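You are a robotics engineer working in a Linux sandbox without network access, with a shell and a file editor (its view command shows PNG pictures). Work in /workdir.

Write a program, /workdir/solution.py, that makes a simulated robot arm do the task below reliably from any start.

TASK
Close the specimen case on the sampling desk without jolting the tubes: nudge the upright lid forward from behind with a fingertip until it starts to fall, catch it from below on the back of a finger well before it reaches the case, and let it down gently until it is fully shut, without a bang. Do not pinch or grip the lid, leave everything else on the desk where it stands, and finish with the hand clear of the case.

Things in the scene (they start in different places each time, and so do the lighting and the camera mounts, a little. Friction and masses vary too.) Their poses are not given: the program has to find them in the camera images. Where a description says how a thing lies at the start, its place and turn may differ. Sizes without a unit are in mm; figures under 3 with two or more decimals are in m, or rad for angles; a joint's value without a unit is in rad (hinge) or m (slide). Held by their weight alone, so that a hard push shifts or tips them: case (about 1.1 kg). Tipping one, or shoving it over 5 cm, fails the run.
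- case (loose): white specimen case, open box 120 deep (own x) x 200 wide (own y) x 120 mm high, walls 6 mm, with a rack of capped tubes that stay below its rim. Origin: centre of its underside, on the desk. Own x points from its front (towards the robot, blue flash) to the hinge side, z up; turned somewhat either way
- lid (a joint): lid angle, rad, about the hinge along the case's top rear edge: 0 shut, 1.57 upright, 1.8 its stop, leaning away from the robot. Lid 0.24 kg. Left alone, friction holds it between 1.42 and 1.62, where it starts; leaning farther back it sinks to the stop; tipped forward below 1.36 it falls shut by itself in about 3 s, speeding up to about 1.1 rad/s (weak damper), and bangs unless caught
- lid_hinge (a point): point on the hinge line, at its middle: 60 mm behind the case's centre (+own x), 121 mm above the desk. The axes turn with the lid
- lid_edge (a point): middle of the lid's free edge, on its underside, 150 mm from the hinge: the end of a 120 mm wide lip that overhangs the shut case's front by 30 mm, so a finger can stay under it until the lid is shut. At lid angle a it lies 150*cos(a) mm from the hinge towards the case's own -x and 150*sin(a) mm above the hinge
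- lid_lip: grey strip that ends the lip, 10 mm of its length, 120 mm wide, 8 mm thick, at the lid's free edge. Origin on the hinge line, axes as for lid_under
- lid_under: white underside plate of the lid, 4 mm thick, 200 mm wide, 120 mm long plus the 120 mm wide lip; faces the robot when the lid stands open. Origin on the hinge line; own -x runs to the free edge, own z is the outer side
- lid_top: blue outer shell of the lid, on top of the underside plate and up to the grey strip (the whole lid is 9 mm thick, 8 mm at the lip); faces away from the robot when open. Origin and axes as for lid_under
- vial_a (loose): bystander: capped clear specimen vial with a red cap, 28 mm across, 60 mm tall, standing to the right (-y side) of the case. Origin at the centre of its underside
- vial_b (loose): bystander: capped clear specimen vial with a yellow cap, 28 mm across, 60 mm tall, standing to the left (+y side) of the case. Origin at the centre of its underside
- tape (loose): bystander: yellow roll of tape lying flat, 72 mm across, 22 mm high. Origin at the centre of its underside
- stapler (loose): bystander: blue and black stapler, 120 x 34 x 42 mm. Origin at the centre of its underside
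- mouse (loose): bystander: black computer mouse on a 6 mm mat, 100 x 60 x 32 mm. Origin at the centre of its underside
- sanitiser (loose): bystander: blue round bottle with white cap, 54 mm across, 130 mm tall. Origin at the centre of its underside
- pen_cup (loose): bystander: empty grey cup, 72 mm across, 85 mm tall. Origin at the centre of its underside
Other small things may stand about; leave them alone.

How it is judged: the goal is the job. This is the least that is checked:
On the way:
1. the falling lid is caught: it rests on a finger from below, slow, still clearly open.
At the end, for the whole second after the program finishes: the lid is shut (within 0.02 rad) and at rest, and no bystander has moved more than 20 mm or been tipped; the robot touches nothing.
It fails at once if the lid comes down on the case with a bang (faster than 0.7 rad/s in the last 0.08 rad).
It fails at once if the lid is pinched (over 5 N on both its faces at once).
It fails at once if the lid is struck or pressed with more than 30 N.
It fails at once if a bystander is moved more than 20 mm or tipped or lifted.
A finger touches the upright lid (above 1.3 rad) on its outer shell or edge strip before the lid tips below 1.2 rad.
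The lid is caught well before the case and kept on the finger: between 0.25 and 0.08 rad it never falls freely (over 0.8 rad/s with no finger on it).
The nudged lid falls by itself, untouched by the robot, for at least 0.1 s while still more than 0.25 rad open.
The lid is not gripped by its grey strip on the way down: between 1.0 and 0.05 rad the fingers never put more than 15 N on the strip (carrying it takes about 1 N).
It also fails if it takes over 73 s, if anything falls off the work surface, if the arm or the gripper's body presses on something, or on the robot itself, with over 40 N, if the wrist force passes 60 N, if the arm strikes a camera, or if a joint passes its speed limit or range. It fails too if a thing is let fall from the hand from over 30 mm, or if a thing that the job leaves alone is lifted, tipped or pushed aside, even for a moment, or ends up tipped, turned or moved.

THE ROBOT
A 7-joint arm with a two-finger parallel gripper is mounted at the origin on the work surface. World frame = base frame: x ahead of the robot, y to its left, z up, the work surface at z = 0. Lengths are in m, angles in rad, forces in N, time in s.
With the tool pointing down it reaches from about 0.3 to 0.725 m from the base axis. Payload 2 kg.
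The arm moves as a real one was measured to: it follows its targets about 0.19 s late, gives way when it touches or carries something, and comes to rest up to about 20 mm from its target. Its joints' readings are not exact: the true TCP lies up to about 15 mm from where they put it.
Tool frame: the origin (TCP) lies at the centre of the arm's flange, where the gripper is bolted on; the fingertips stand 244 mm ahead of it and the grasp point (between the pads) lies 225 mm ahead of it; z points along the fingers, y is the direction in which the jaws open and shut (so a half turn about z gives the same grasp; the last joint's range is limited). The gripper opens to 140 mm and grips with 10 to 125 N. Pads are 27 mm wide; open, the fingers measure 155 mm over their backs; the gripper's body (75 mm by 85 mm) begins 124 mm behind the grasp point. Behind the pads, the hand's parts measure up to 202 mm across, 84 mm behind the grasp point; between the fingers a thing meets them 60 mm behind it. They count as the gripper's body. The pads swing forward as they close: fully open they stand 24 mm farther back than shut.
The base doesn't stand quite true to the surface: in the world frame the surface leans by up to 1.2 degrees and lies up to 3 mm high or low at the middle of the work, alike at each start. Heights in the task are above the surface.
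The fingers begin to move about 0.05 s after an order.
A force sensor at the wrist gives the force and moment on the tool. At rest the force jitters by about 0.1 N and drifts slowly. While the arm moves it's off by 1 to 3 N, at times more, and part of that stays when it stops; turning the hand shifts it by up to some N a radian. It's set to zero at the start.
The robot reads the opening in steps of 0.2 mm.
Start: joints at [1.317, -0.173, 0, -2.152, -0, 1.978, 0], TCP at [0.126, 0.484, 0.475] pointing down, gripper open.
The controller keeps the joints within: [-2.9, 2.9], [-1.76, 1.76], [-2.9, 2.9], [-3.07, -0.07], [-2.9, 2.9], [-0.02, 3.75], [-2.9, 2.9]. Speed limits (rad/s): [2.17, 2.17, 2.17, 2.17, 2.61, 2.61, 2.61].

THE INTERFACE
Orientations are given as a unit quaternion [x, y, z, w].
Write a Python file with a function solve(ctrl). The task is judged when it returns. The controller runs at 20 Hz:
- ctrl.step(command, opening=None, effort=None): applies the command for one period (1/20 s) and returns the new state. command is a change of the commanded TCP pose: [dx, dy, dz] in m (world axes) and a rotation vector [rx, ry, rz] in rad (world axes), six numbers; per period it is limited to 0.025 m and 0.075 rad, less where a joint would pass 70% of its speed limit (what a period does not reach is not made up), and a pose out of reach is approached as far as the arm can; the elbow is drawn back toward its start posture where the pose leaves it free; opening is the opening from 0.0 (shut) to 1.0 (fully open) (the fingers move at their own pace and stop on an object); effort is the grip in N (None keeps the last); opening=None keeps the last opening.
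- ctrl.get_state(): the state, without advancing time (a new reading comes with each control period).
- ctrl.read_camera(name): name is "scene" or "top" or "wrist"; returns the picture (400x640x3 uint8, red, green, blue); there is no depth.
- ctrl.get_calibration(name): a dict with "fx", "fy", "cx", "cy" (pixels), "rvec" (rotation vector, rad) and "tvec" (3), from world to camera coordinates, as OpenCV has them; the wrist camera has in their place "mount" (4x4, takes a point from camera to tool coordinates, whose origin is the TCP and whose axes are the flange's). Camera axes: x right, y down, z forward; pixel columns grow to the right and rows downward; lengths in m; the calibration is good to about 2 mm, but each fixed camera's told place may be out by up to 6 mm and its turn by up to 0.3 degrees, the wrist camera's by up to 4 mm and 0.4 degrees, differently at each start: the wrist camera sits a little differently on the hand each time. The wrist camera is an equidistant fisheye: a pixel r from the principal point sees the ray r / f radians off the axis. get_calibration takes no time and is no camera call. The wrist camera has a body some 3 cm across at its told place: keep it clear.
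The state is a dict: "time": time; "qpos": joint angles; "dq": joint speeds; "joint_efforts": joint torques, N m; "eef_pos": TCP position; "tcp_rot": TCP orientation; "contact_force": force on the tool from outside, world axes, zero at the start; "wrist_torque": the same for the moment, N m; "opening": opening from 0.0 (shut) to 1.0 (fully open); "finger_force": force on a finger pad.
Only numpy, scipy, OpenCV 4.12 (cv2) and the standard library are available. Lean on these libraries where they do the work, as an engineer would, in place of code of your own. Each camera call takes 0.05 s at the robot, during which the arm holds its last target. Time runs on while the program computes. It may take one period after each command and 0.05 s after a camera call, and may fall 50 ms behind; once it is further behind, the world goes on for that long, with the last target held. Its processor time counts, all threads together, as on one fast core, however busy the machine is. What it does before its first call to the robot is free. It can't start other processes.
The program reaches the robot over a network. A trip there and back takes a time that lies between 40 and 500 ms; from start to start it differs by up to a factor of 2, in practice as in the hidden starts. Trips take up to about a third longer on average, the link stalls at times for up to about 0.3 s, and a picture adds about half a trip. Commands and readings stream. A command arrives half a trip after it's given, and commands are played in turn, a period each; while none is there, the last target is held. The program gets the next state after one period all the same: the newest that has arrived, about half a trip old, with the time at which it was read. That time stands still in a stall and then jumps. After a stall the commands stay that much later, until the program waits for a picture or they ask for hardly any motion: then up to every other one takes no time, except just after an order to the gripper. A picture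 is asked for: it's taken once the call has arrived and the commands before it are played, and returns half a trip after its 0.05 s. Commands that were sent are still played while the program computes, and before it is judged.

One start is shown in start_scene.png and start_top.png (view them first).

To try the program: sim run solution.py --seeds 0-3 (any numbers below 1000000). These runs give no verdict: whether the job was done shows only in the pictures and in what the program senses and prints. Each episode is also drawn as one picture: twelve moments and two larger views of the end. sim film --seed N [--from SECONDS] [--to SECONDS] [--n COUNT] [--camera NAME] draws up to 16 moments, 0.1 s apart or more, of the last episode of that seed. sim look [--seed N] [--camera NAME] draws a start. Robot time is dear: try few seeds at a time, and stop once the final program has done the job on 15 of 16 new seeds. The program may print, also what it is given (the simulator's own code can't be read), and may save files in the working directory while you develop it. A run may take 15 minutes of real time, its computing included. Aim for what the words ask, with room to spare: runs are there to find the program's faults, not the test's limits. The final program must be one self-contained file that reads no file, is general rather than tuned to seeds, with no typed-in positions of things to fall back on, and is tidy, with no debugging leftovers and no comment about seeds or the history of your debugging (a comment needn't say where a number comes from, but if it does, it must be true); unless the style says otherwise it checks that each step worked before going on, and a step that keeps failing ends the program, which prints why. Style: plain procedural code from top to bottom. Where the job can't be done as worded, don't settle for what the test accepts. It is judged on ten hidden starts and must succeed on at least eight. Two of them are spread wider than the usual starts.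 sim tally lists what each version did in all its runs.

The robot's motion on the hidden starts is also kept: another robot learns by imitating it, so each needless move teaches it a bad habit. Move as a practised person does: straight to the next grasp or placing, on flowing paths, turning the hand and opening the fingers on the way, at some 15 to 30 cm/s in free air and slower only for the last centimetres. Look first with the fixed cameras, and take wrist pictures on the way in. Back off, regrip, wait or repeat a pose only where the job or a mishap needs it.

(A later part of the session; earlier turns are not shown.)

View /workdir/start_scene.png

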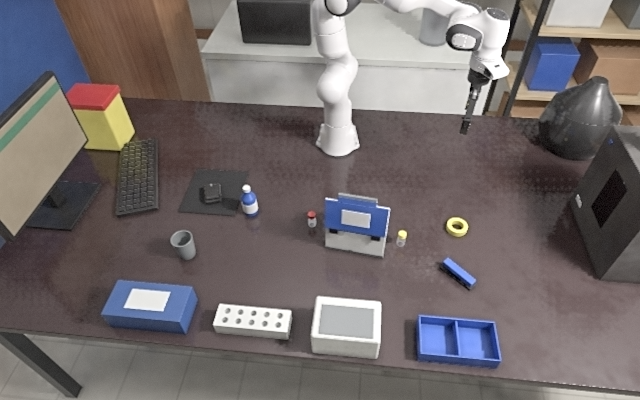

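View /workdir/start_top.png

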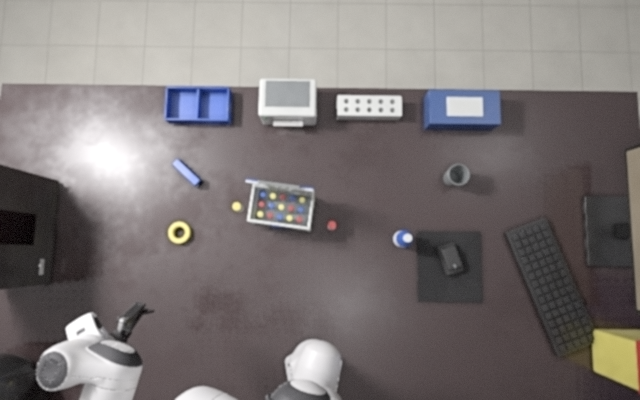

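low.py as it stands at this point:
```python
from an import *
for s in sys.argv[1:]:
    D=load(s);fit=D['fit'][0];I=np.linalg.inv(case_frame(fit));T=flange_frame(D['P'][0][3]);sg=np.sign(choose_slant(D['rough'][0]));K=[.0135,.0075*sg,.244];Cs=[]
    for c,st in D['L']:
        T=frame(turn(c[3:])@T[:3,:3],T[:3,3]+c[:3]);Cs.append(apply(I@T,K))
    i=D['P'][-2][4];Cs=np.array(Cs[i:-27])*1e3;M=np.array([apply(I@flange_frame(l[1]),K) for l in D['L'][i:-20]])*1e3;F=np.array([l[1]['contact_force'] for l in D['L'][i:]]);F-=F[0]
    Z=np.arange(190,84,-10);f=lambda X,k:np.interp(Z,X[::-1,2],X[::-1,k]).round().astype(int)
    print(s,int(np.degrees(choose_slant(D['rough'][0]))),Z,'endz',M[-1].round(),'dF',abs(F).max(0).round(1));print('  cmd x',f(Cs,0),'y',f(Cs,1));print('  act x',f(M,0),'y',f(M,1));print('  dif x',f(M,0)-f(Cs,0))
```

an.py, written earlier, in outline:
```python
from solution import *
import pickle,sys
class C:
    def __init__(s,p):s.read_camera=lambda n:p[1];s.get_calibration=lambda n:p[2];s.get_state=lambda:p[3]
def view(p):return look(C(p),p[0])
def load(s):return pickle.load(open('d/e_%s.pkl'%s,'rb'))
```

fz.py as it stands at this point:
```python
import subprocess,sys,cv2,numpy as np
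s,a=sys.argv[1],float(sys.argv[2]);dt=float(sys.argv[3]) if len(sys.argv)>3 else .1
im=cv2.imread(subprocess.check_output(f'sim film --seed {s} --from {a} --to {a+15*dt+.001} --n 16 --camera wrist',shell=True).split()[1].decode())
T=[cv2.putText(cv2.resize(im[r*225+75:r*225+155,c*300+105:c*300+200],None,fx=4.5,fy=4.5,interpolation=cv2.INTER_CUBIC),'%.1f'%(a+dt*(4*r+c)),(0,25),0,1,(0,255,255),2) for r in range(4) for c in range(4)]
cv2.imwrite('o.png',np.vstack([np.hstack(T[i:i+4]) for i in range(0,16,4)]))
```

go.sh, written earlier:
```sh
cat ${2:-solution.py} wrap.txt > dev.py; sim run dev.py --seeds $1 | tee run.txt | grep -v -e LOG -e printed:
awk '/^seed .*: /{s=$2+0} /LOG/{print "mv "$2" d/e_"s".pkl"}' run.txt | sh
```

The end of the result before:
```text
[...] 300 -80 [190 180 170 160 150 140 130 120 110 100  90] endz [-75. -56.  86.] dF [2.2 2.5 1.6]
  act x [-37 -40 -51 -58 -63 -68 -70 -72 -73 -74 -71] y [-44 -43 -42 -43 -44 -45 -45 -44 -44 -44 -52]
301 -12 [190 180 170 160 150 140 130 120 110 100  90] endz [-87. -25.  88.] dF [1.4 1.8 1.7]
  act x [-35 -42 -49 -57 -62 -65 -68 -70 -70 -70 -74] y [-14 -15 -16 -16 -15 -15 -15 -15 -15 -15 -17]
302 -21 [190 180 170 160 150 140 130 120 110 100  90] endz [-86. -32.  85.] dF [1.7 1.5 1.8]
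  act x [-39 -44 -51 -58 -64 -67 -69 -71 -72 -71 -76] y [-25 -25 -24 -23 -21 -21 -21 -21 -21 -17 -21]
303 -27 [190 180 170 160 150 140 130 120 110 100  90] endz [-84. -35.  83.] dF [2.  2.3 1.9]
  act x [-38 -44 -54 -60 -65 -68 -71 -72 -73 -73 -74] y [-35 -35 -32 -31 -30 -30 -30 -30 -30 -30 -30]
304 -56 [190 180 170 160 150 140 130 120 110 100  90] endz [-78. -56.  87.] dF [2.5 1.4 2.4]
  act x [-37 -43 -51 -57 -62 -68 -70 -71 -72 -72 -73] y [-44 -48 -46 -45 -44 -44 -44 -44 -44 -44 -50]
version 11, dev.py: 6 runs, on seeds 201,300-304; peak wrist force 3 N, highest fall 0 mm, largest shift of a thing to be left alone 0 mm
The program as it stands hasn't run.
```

```bash
cd /workdir; OMP_NUM_THREADS=1 python3 emu.py | grep phi | cut -c1-100 | grep -e '-0.065' -e '0.51, -0.055'; bash go.sh 305-311 | grep -v -e drawn -e peaks; python3 an.py $(seq 305 311); python3 low.py $(seq 305 311) | grep -v -e cmd -e dif; sim run solution.py --seeds 312-315 | tee r2.txt; sim tally | tail -3
python3 - <<'E'
from an import *
import re
T=[]
for s in range(300,312):
    P=load(s)['P']
    for p in P[-2:]:T.append(cv2.putText(cv2.convertScaleAbs(p[1][60:320,180:500,::-1].copy(),alpha=115/p[1].mean()),str(s),(0,20),0,.7,(0,255,255),2))
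cv2.imwrite('o.png',np.vstack([np.hstack(T[i:i+6]) for i in range(0,24,6)]))
F=[cv2.resize(cv2.imread(f),None,fx=.8,fy=.8,interpolation=cv2.INTER_AREA) for f in re.findall(r'/workdir\S+png',open('r2.txt').read())]
cv2.imwrite('o2.png',np.vstack([np.hstack(F[:2]),np.hstack(F[2:])]))
E
```

View /workdir/o.png

View /workdir/o2.png

```text
(0.51, -0.065, -0.5) phi  27 clr in 133 end  -3 lost   0 v in 0.15 rest 0.49 q4 -2.62..-1.87 |q5| 1.
(0.51, -0.065, 0)    phi  56 clr in 131 end  -1 lost   0 v in 0.19 rest 0.45 q4 -2.73..-1.82 |q5| 1.
(0.51, -0.065, 0.5)  phi  80 clr in 107 end  18 lost   0 v in 0.27 rest 0.43 q4 -2.92..-1.97 |q5| 1.
(0.51, -0.055, -0.5) phi -80 clr in 115 end 203 lost   0 v in 0.25 rest 0.45 q4 -2.91..-1.97 |q5| 1.
(0.51, -0.055, 0)    phi -56 clr in 126 end 201 lost   0 v in 0.26 rest 0.44 q4 -2.72..-1.82 |q5| 1.
(0.51, -0.055, 0.5)  phi -27 clr in 134 end 229 lost   0 v in 0.22 rest 0.48 q4 -2.61..-1.87 |q5| 1.
(0.59, -0.065, -0.5) phi  17 clr in 140 end  31 lost   0 v in 0.15 rest 0.55 q4 -2.60..-1.86 |q5| 1.
(0.59, -0.065, 0)    phi  46 clr in 140 end  32 lost   0 v in 0.17 rest 0.55 q4 -2.68..-1.74 |q5| 1.
(0.59, -0.065, 0.5)  phi  75 clr in 127 end  54 lost   0 v in 0.26 rest 0.40 q4 -2.79..-1.94 |q5| 1.
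(0.68, -0.065, -0.5) phi   9 clr in 150 end  59 lost   0 v in 0.17 rest 0.67 q4 -2.50..-1.72 |q5| 1.
(0.68, -0.065, 0)    phi  38 clr in 150 end  64 lost   0 v in 0.16 rest 0.63 q4 -2.58..-1.58 |q5| 1.
(0.68, -0.065, 0.5)  phi  66 clr in 137 end  78 lost   0 v in 0.22 rest 0.42 q4 -2.66..-1.89 |q5| 1.
seed 305: ran (16.52 s, 0.47 s of it while the program computed)
    The lid was caught and let down; the case is shut.
seed 306: ran (16.77 s, 0.38 s of it while the program computed)
    The lid was caught and let down; the case is shut.
seed 307: ran (17.57 s, 0.6 s of it while the program computed)
    The lid was caught and let down; the case is shut.
seed 308: ran (16.72 s, 0.48 s of it while the program computed)
    The lid was caught and let down; the case is shut.
seed 309: ran (16.15 s, 0.4 s of it while the program computed)
    The lid was caught and let down; the case is shut.
seed 310: ran (16.97 s, 0.41 s of it while the program computed)
    The lid was caught and let down; the case is shut.
seed 311: ran (17.07 s, 0.39 s of it while the program computed)
    The lid was caught and let down; the case is shut.
7 run
305 xy [0.625 0.166] ry -0.14 phi -47 a0 1.44 lean [0.008 0.013] | nudge 1.240 rmin 0.124 over 0.174 race 0.85s enter 0.72 rest 0.63 r 0.123| low r 0.131-0.135 wall 0.011 v 0.11 end -0.25 stalls 0
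     lid: 1.39s:0.99 1.71s:0.81 2.05s:0.69 8.28s:0.00  caps 15 off [-0.001 -0.009  0.016]
306 xy [ 0.634 -0.095] ry 0.55 phi 71 a0 1.62 lean [ 0.021 -0.048] | nudge 1.232 rmin 0.124 over 0.167 race 0.85s enter 0.77 rest 0.64 r 0.122| low r 0.131-0.137 wall 0.013 v 0.13 end -0.25 stalls 0
     lid: 1.43s:0.60 1.81s:0.60 8.13s:0.03  caps 15 off [ 0.013 -0.001  0.009]
307 xy [0.553 0.061] ry 0.29 phi -34 a0 1.50 lean [ 0.018 -0.024] | nudge 1.269 rmin 0.125 over 0.173 race 0.85s enter 0.79 rest 0.64 r 0.121| low r 0.130-0.135 wall 0.012 v 0.15 end -0.21 stalls 1
     lid: 1.43s:1.08 1.81s:0.96 2.20s:0.72 2.58s:0.69 8.93s:0.03  caps 15 off [ 0.008 -0.01   0.014]
308 xy [ 0.628 -0.074] ry -0.36 phi 20 a0 1.48 lean [ 0.007 -0.025] | nudge 1.242 rmin 0.125 over 0.176 race 0.85s enter 0.70 rest 0.62 r 0.121| low r 0.131-0.135 wall 0.012 v 0.15 end -0.25 stalls 0
     lid: 1.39s:0.93 1.73s:0.72 2.05s:0.66 8.28s:0.00  caps 15 off [ 0.016 -0.008  0.017]
309 xy [ 0.628 -0.023] ry 0.56 phi -10 a0 1.47 lean [ 0.001 -0.003] | nudge 1.246 rmin 0.125 over 0.175 race 0.85s enter 0.80 rest 0.64 r 0.119| low r 0.128-0.132 wall 0.009 v 0.11 end -0.23 stalls 0
     lid: 1.31s:0.90 1.59s:0.72 1.88s:0.66 8.06s:0.00  caps 15 off [-0.009 -0.002  0.014]
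310 xy [0.55  0.235] ry -0.16 phi -55 a0 1.47 lean [0.012 0.009] | nudge 1.251 rmin 0.126 over 0.172 race 0.85s enter 0.71 rest 0.64 r 0.124| low r 0.130-0.135 wall 0.012 v 0.11 end -0.22 stalls 0
     lid: 1.45s:0.90 1.83s:0.69 2.21s:0.66 8.53s:0.03  caps 15 off [-0.004 -0.006  0.015]
311 xy [ 0.658 -0.05 ] ry -0.00 phi -38 a0 1.48 lean [ 0.006 -0.012] | nudge 1.238 rmin 0.125 over 0.176 race 0.85s enter 0.81 rest 0.63 r 0.123| low r 0.130-0.136 wall 0.012 v 0.07 end -0.23 stalls 0
     lid: 1.44s:0.75 1.82s:0.66 8.14s:0.00  caps 15 off [-0.001 -0.007  0.012]
305 -47 [190 180 170 160 150 140 130 120 110 100  90] endz [-80. -56.  83.] dF [1.7 2.1 1.6]
  act x [-39 -44 -54 -60 -65 -68 -71 -71 -72 -72 -73] y [-47 -48 -47 -46 -45 -45 -45 -45 -45 -45 -50]
306 71 [190 180 170 160 150 140 130 120 110 100  90] endz [-77.  61.  83.] dF [1.8 1.3 1.8]
  act x [-40 -42 -52 -59 -65 -68 -71 -73 -75 -76 -75] y [49 48 48 47 47 47 47 47 47 47 52]
307 -34 [190 180 170 160 150 140 130 120 110 100  90] endz [-82. -44.  88.] dF [1.9 2.6 1.3]
  act x [-36 -42 -51 -57 -64 -68 -71 -72 -73 -73 -75] y [-42 -42 -38 -37 -35 -35 -35 -35 -35 -35 -36]
308 20 [190 180 170 160 150 140 130 120 110 100  90] endz [-85.  28.  84.] dF [2.  1.9 1.5]
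  act x [-38 -46 -54 -60 -65 -69 -72 -72 -73 -74 -75] y [24 24 24 24 22 22 22 22 21 21 21]
309 -10 [190 180 170 160 150 140 130 120 110 100  90] endz [-88. -24.  84.] dF [1.8 1.7 2. ]
  act x [-36 -42 -50 -58 -63 -66 -68 -69 -70 -70 -73] y [-12 -13 -13 -14 -14 -14 -14 -14 -14 -14 -15]
310 -55 [190 180 170 160 150 140 130 120 110 100  90] endz [-79. -56.  84.] dF [1.5 2.4 1.5]
  act x [-38 -43 -52 -57 -63 -67 -70 -72 -72 -72 -73] y [-46 -48 -47 -48 -46 -46 -46 -46 -46 -46 -51]
311 -38 [190 180 170 160 150 140 130 120 110 100  90] endz [-83. -47.  83.] dF [2.4 1.2 2.1]
  act x [-39 -45 -54 -60 -65 -68 -70 -72 -73 -74 -75] y [-45 -46 -41 -40 -39 -39 -39 -39 -39 -39 -38]
seed 312: ran (19.87 s, 0.93 s of it while the program computed)
  peaks (forces smoothed over 0.04 s; joint_speed as a share of its limit): {'wrist_N': 2.69, 'joint_speed': 0.38}
  printed:
    The lid was caught and let down; the case is shut.
seed 313: ran (17.49 s, 0.38 s of it while the program computed)
  peaks (forces smoothed over 0.04 s; joint_speed as a share of its limit): {'wrist_N': 2.79, 'joint_speed': 0.42}
  printed:
    The lid was caught and let down; the case is shut.
seed 314: ran (16.47 s, 0.4 s of it while the program computed)
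  peaks (forces smoothed over 0.04 s; joint_speed as a share of its limit): {'wrist_N': 3.05, 'joint_speed': 0.49}
  printed:
    The lid was caught and let down; the case is shut.
seed 315: ran (18.49 s, 0.42 s of it while the program computed)
  peaks (forces smoothed over 0.04 s; joint_speed as a share of its limit): {'wrist_N': 2.91, 'joint_speed': 0.48}
  printed:
    The lid was caught and let down; the case is shut.
seed 312 drawn, picture: /workdir/pics/film_48_312.png
seed 313 drawn, picture: /workdir/pics/film_48_313.png
seed 314 drawn, picture: /workdir/pics/film_48_314.png
seed 315 drawn, picture: /workdir/pics/film_48_315.png
4 run
version 10, dev.py: 4 runs, on seeds 200-203; peak wrist force 4 N, highest fall 0 mm, largest shift of a thing to be left alone 0 mm
version 11, dev.py: 13 runs, on seeds 201,300-311; peak wrist force 4 N, highest fall 0 mm, largest shift of a thing to be left alone 0 mm
version 12, solution.py as it stands: 4 runs, on seeds 312-315; peak wrist force 3 N, highest fall 0 mm, largest shift of a thing to be left alone 0 mm
```

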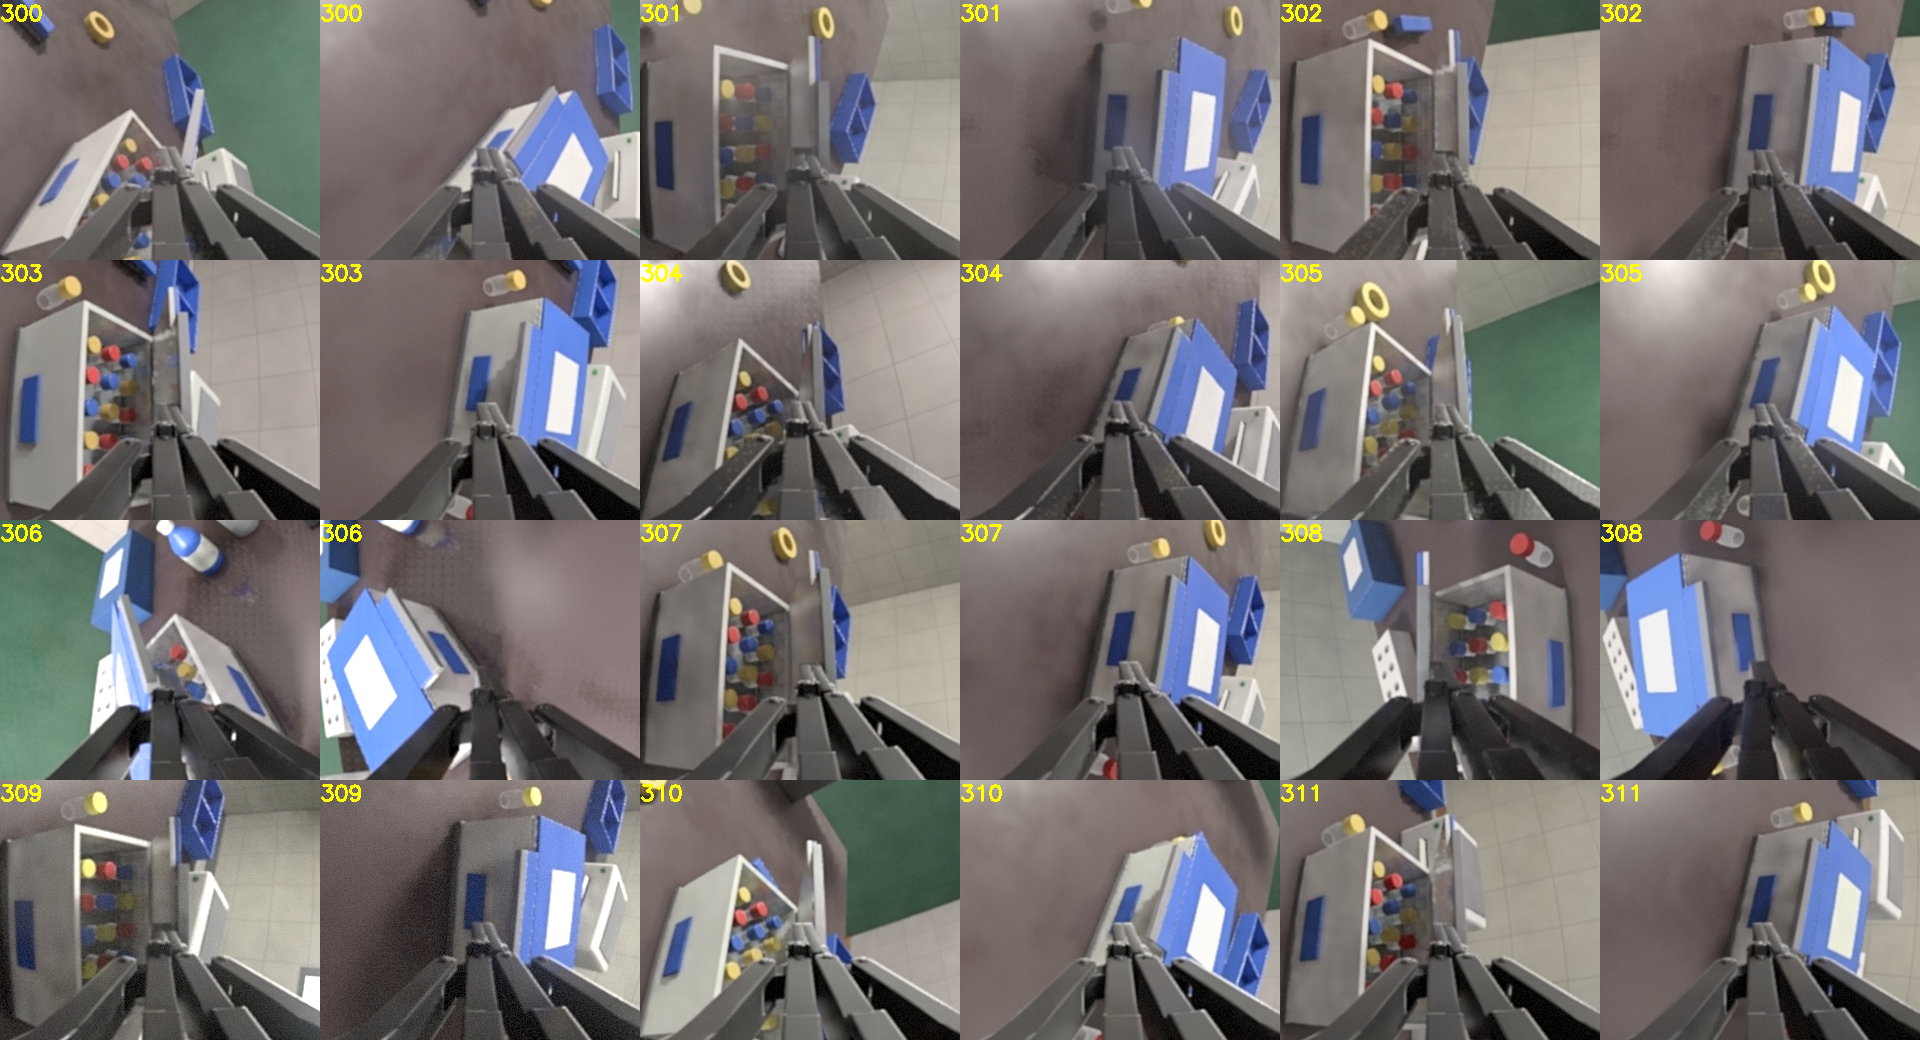

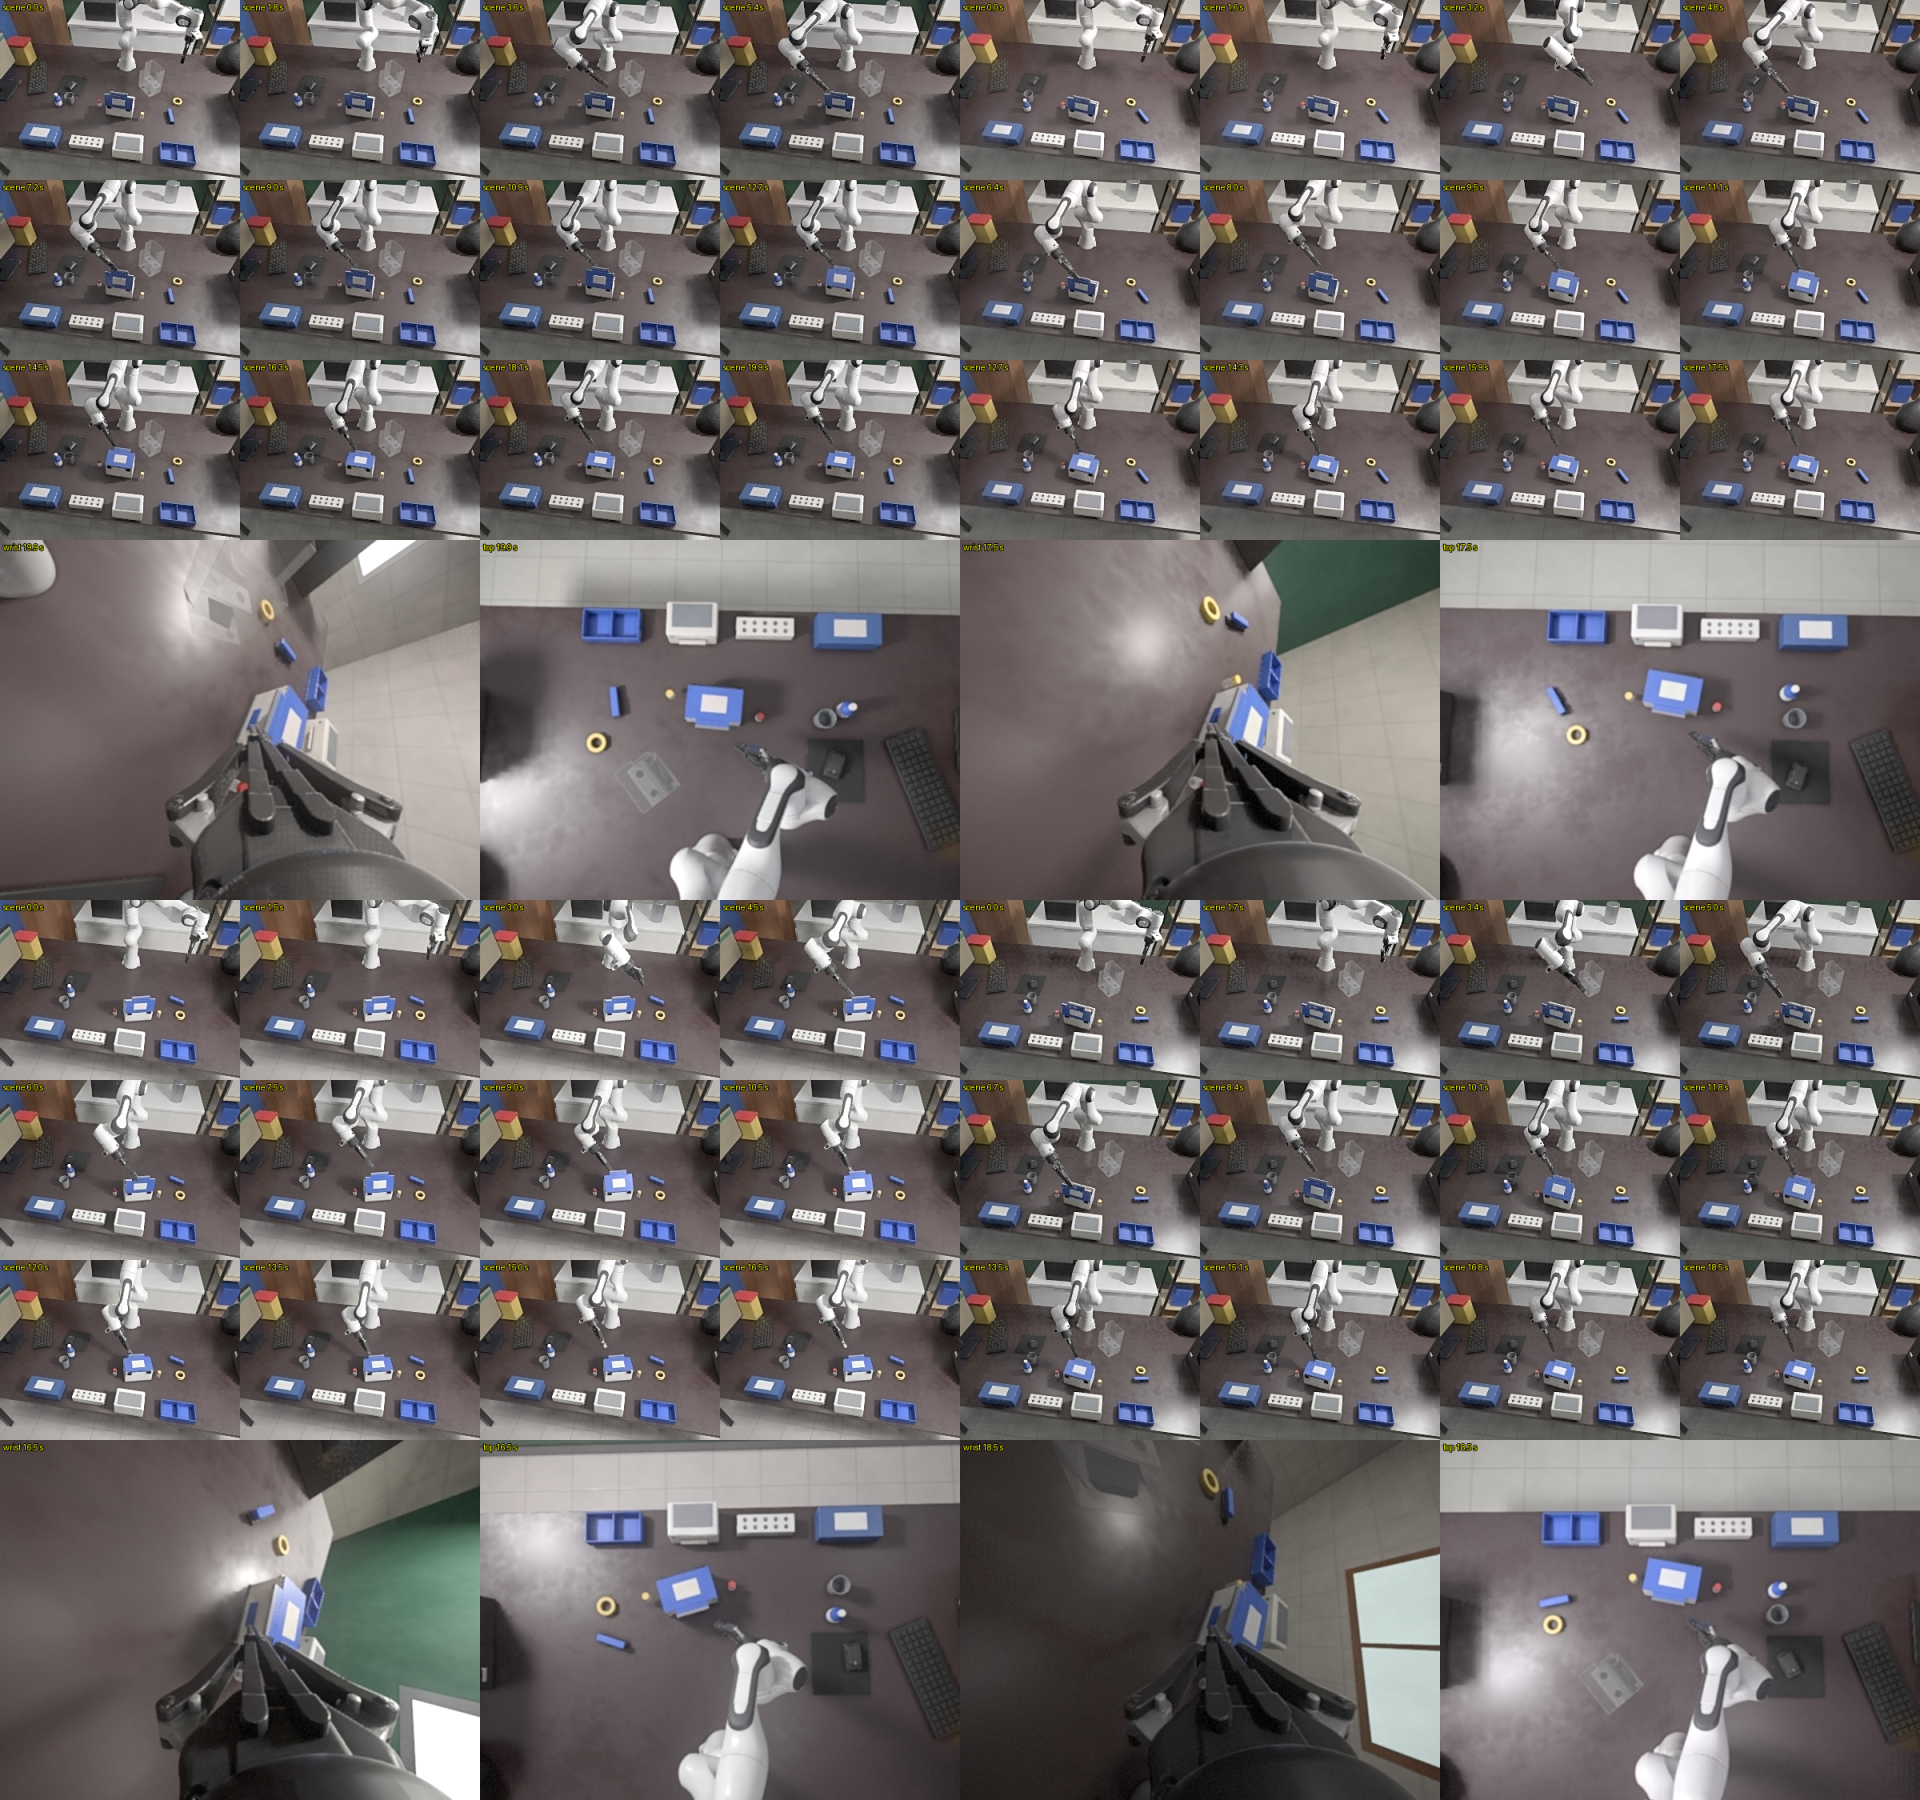

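```bash
cd /workdir; t=$(python3 an.py 306 -v | tail -33 | head -1| cut -d' ' -f1); python3 fz.py 306 $t; python3 - <<'E'
from an import *
D=load(306);print([round(p[3]['time'],2) for p in D['P']])
E
cp o.png o2.png; python3 fz.py 306 $(python3 -c "
from an import *
print(round(load(306)['P'][2][3]['time']-1.4,1))"); sed -n 1,42p solution.py; grep -n -i -e seed -e pickle -e "open(" solution.py; wc -l solution.py
```

View /workdir/o.png

View /workdir/o2.png

```text
[0.21, 4.12, 8.59, 8.97, 15.29]
"""Close the specimen case: nudge the lid, catch it on the back of a finger, let it down.

The fingers stay shut and come in slantwise from one side, one above the other. The lower
fingertip draws the lid forward; the hand then slips over the lid's edge and gets ahead of
it, so that the lip lands on the back of the upper finger.
"""
import cv2
import numpy as np
from scipy.interpolate import PchipInterpolator
from scipy.optimize import least_squares
from scipy.spatial import KDTree
from scipy.spatial.transform import Rotation

# Boxes are (low corner, high corner): the case's in its own frame, the lid's in the hinge frame.
HINGE = np.array([0.060, 0.0, 0.121])
RIM_HEIGHT = 0.120
BODY = np.array([[-0.060, -0.100, 0.0], [0.060, 0.100, RIM_HEIGHT]])
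MOUTH = np.array([[-0.054, -0.094, RIM_HEIGHT], [0.054, 0.094, RIM_HEIGHT]])
PANEL = np.array([[-0.120, -0.100, 0.0], [0.0, 0.100, 0.009]])
LIP = np.array([[-0.150, -0.060, 0.0], [-0.120, 0.060, 0.008]])

# The rack's tube caps in the case frame, and their colours (0 red, 1 yellow, 2 blue).
CAPS = np.array([[0.032 * row, 0.032 * col, 0.103] for row in range(-1, 2) for col in range(-2, 3)])
CAP_COLOURS = np.array([(col - row + 1) % 3 for row in range(-1, 2) for col in range(-2, 3)])

# The part of the wrist picture that the shut hand covers, with a margin.
HAND_OUTLINE = [(150, 400), (150, 345), (295, 235), (320, 232), (320, 198), (368, 198), (388, 234),
                (425, 236), (578, 318), (578, 400)]
HAND_MASK = cv2.fillPoly(np.zeros((400, 640), np.uint8), [np.int32(HAND_OUTLINE)], 1)

PERIOD = 0.05
TIP = np.array([0.0, 0.0, 0.244])  # the shut fingertips in the tool frame
WRIST = np.array([0.0, 0.0, -0.107])  # where the last link pivots, in the tool frame
FINGER_WIDTH = 0.027
FINGER_THICKNESS = 0.0075
LANE_Y = -0.06        # the wrist keeps towards this line, away from the things at the desk's sides
NUDGE_ANGLE = 1.215   # lid angle that the nudge aims at; the arm stops a little short of it
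CATCH_ANGLE = 0.64    # where, about the hinge, the fingertips wait for the lid
CARRY_RADIUS = 0.130  # from the hinge; the arm sags outward from it to the middle of the lip's overhang


# ---------------------------------------------------------------- geometry
479 solution.py
```

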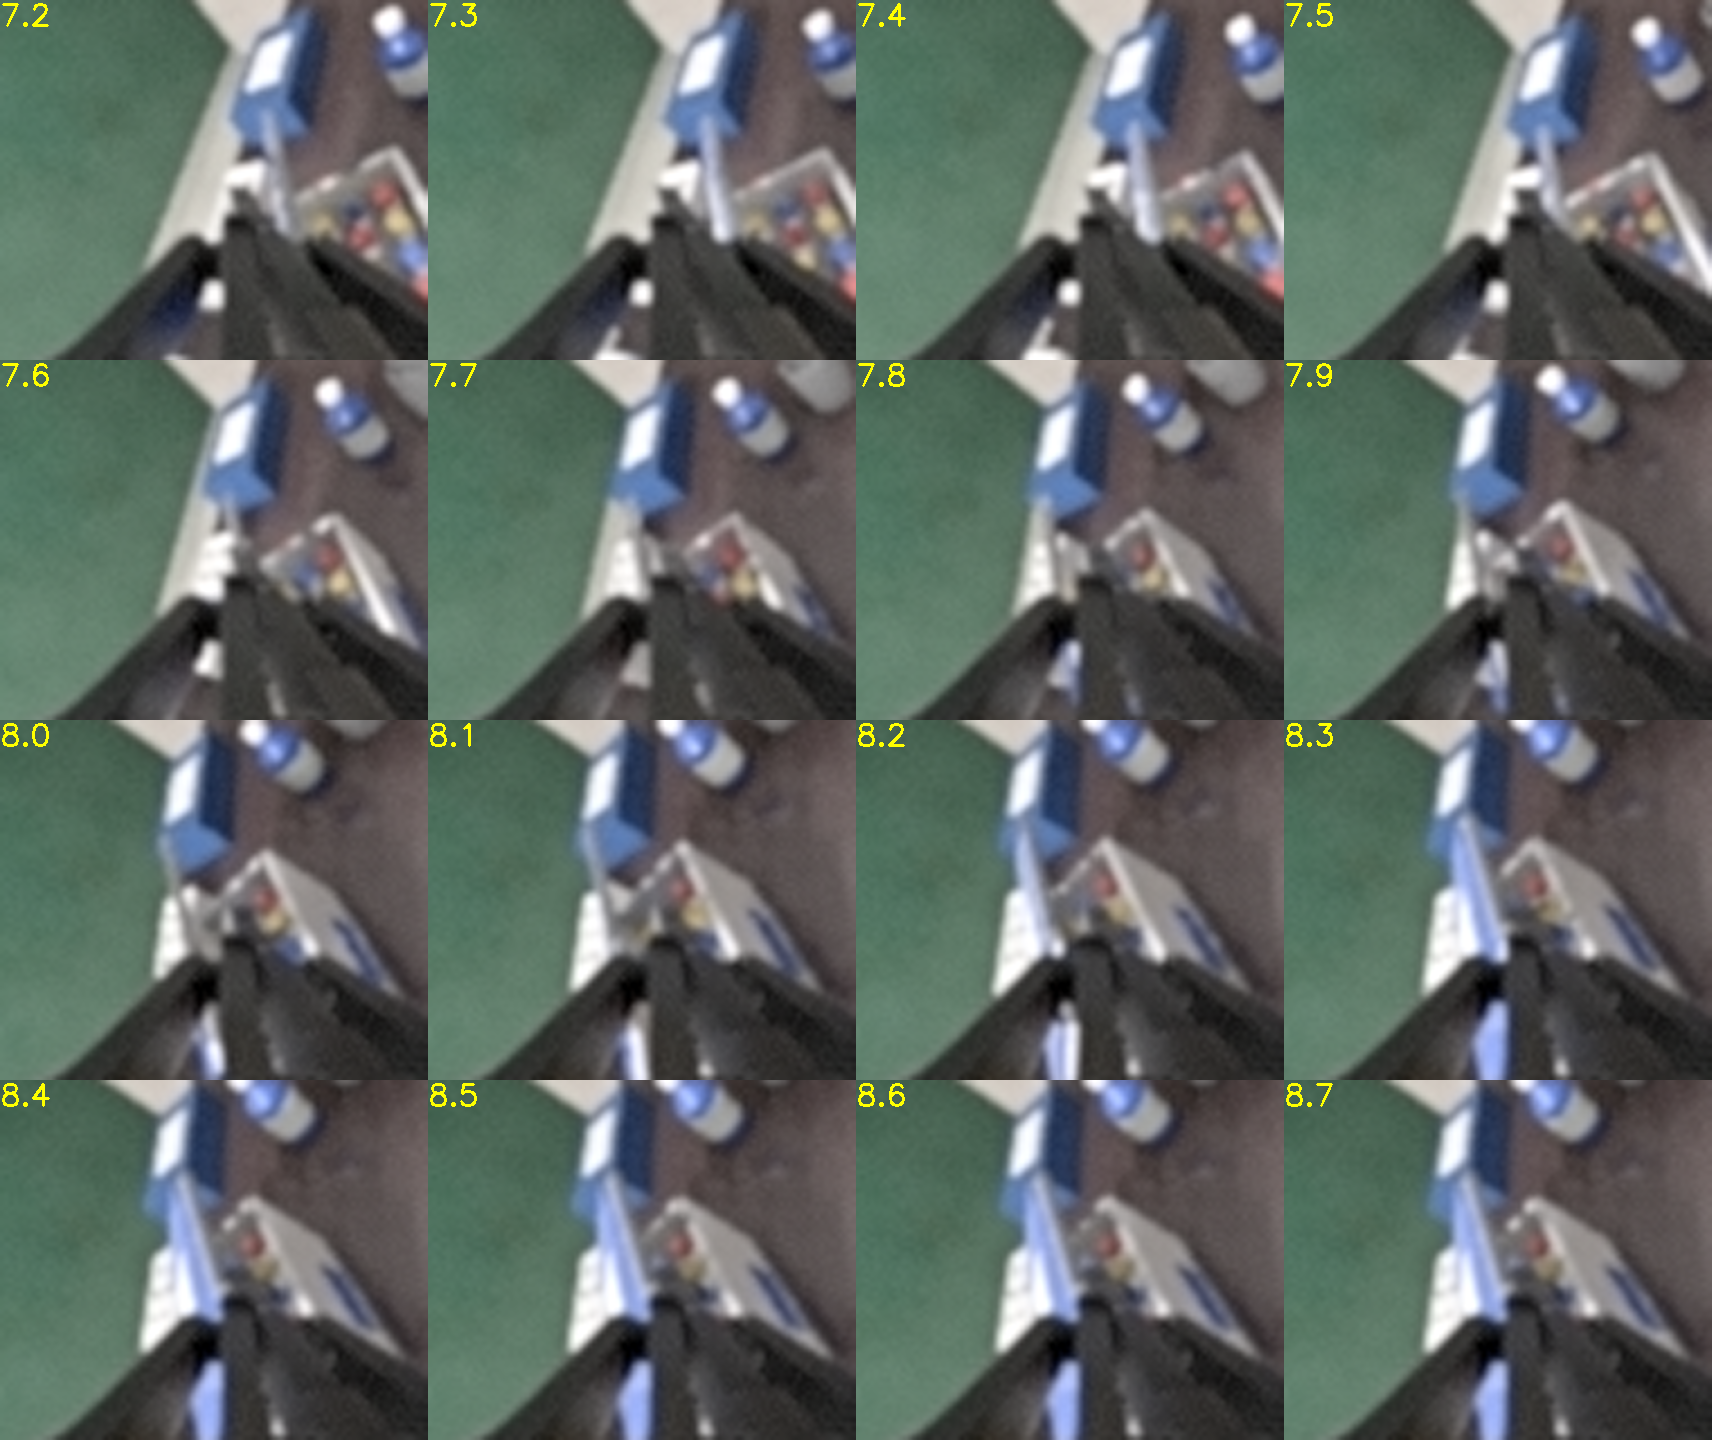

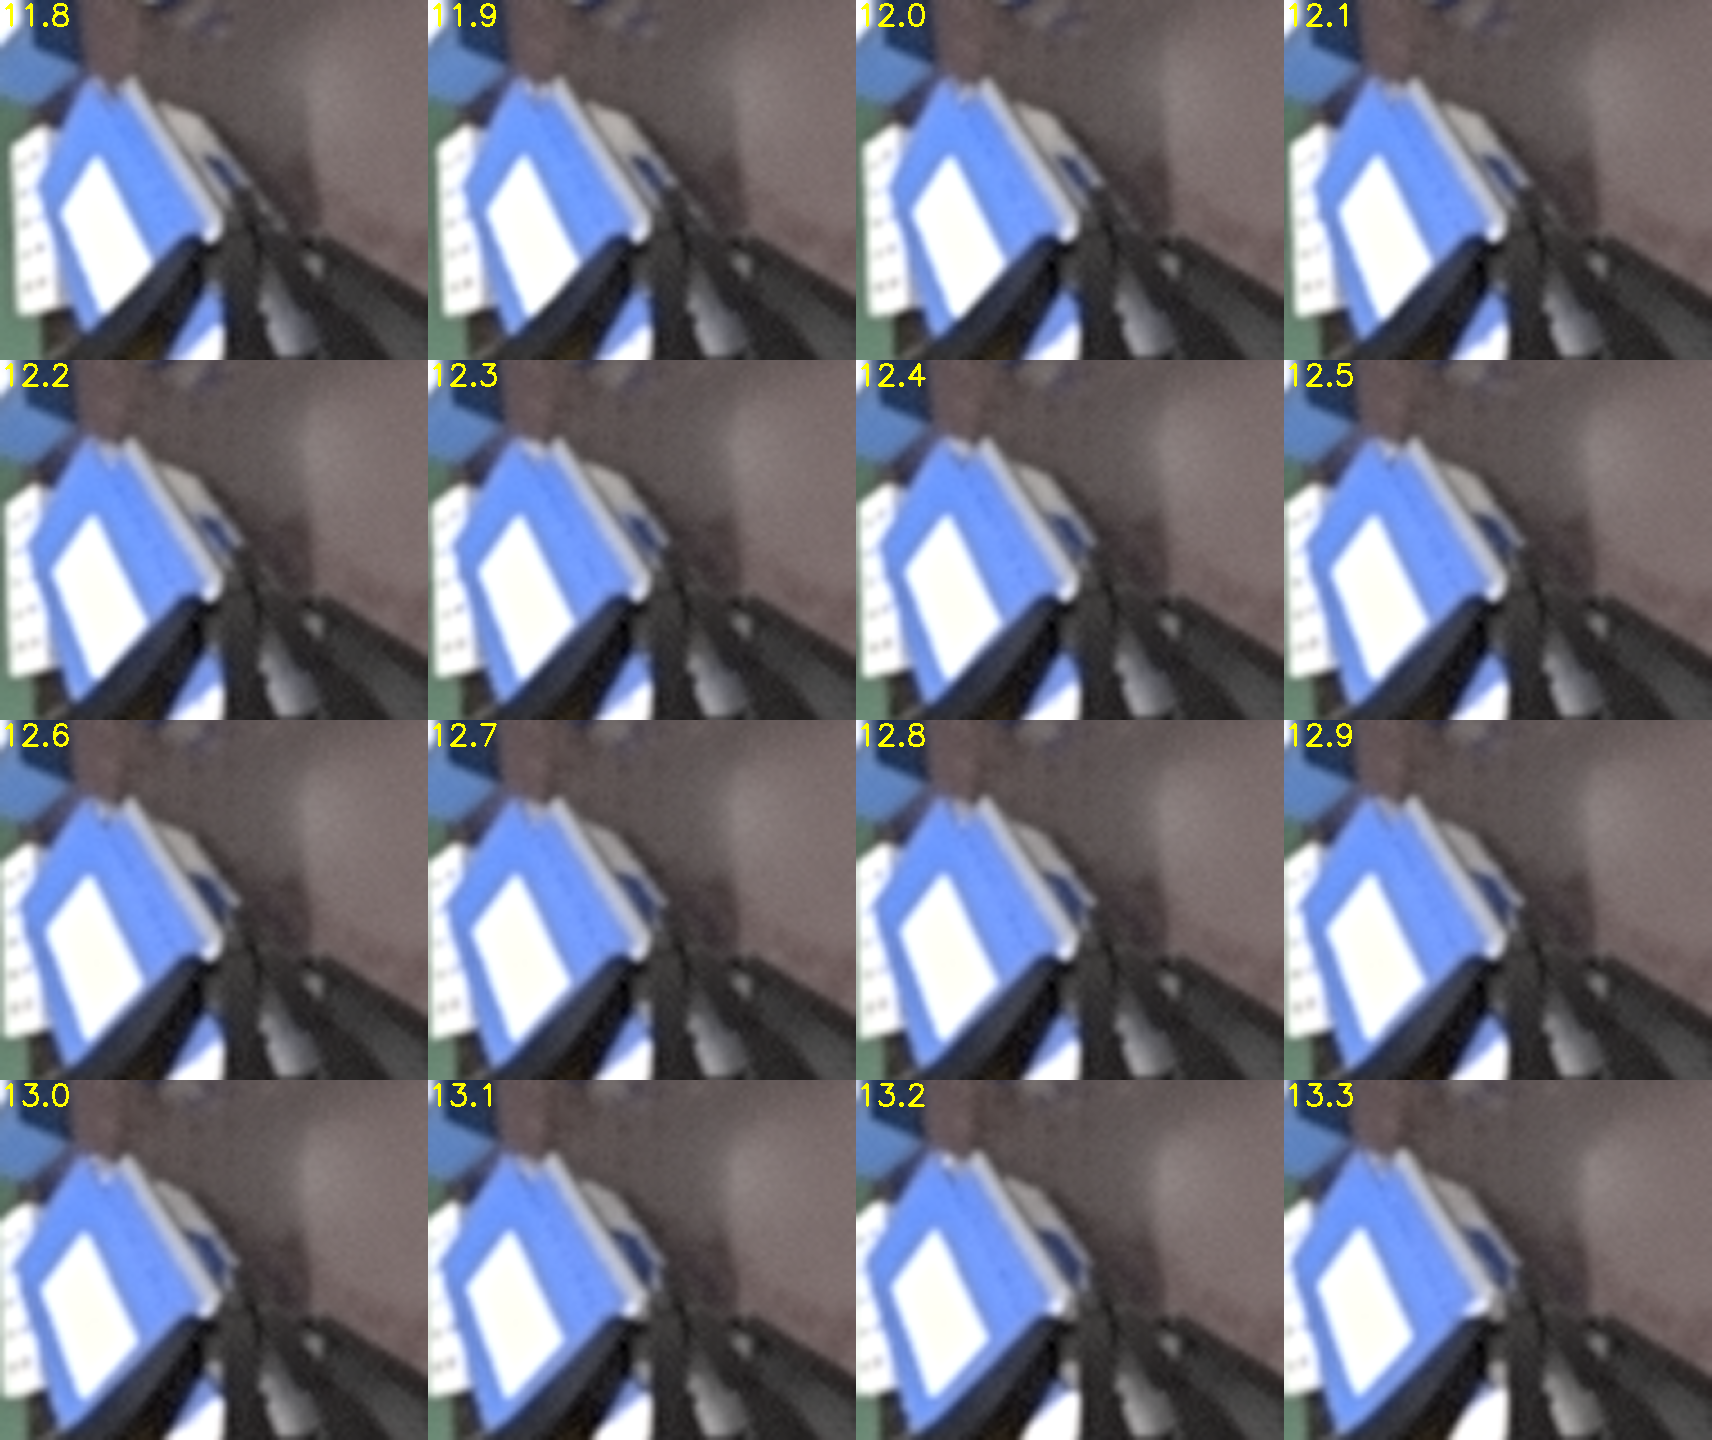

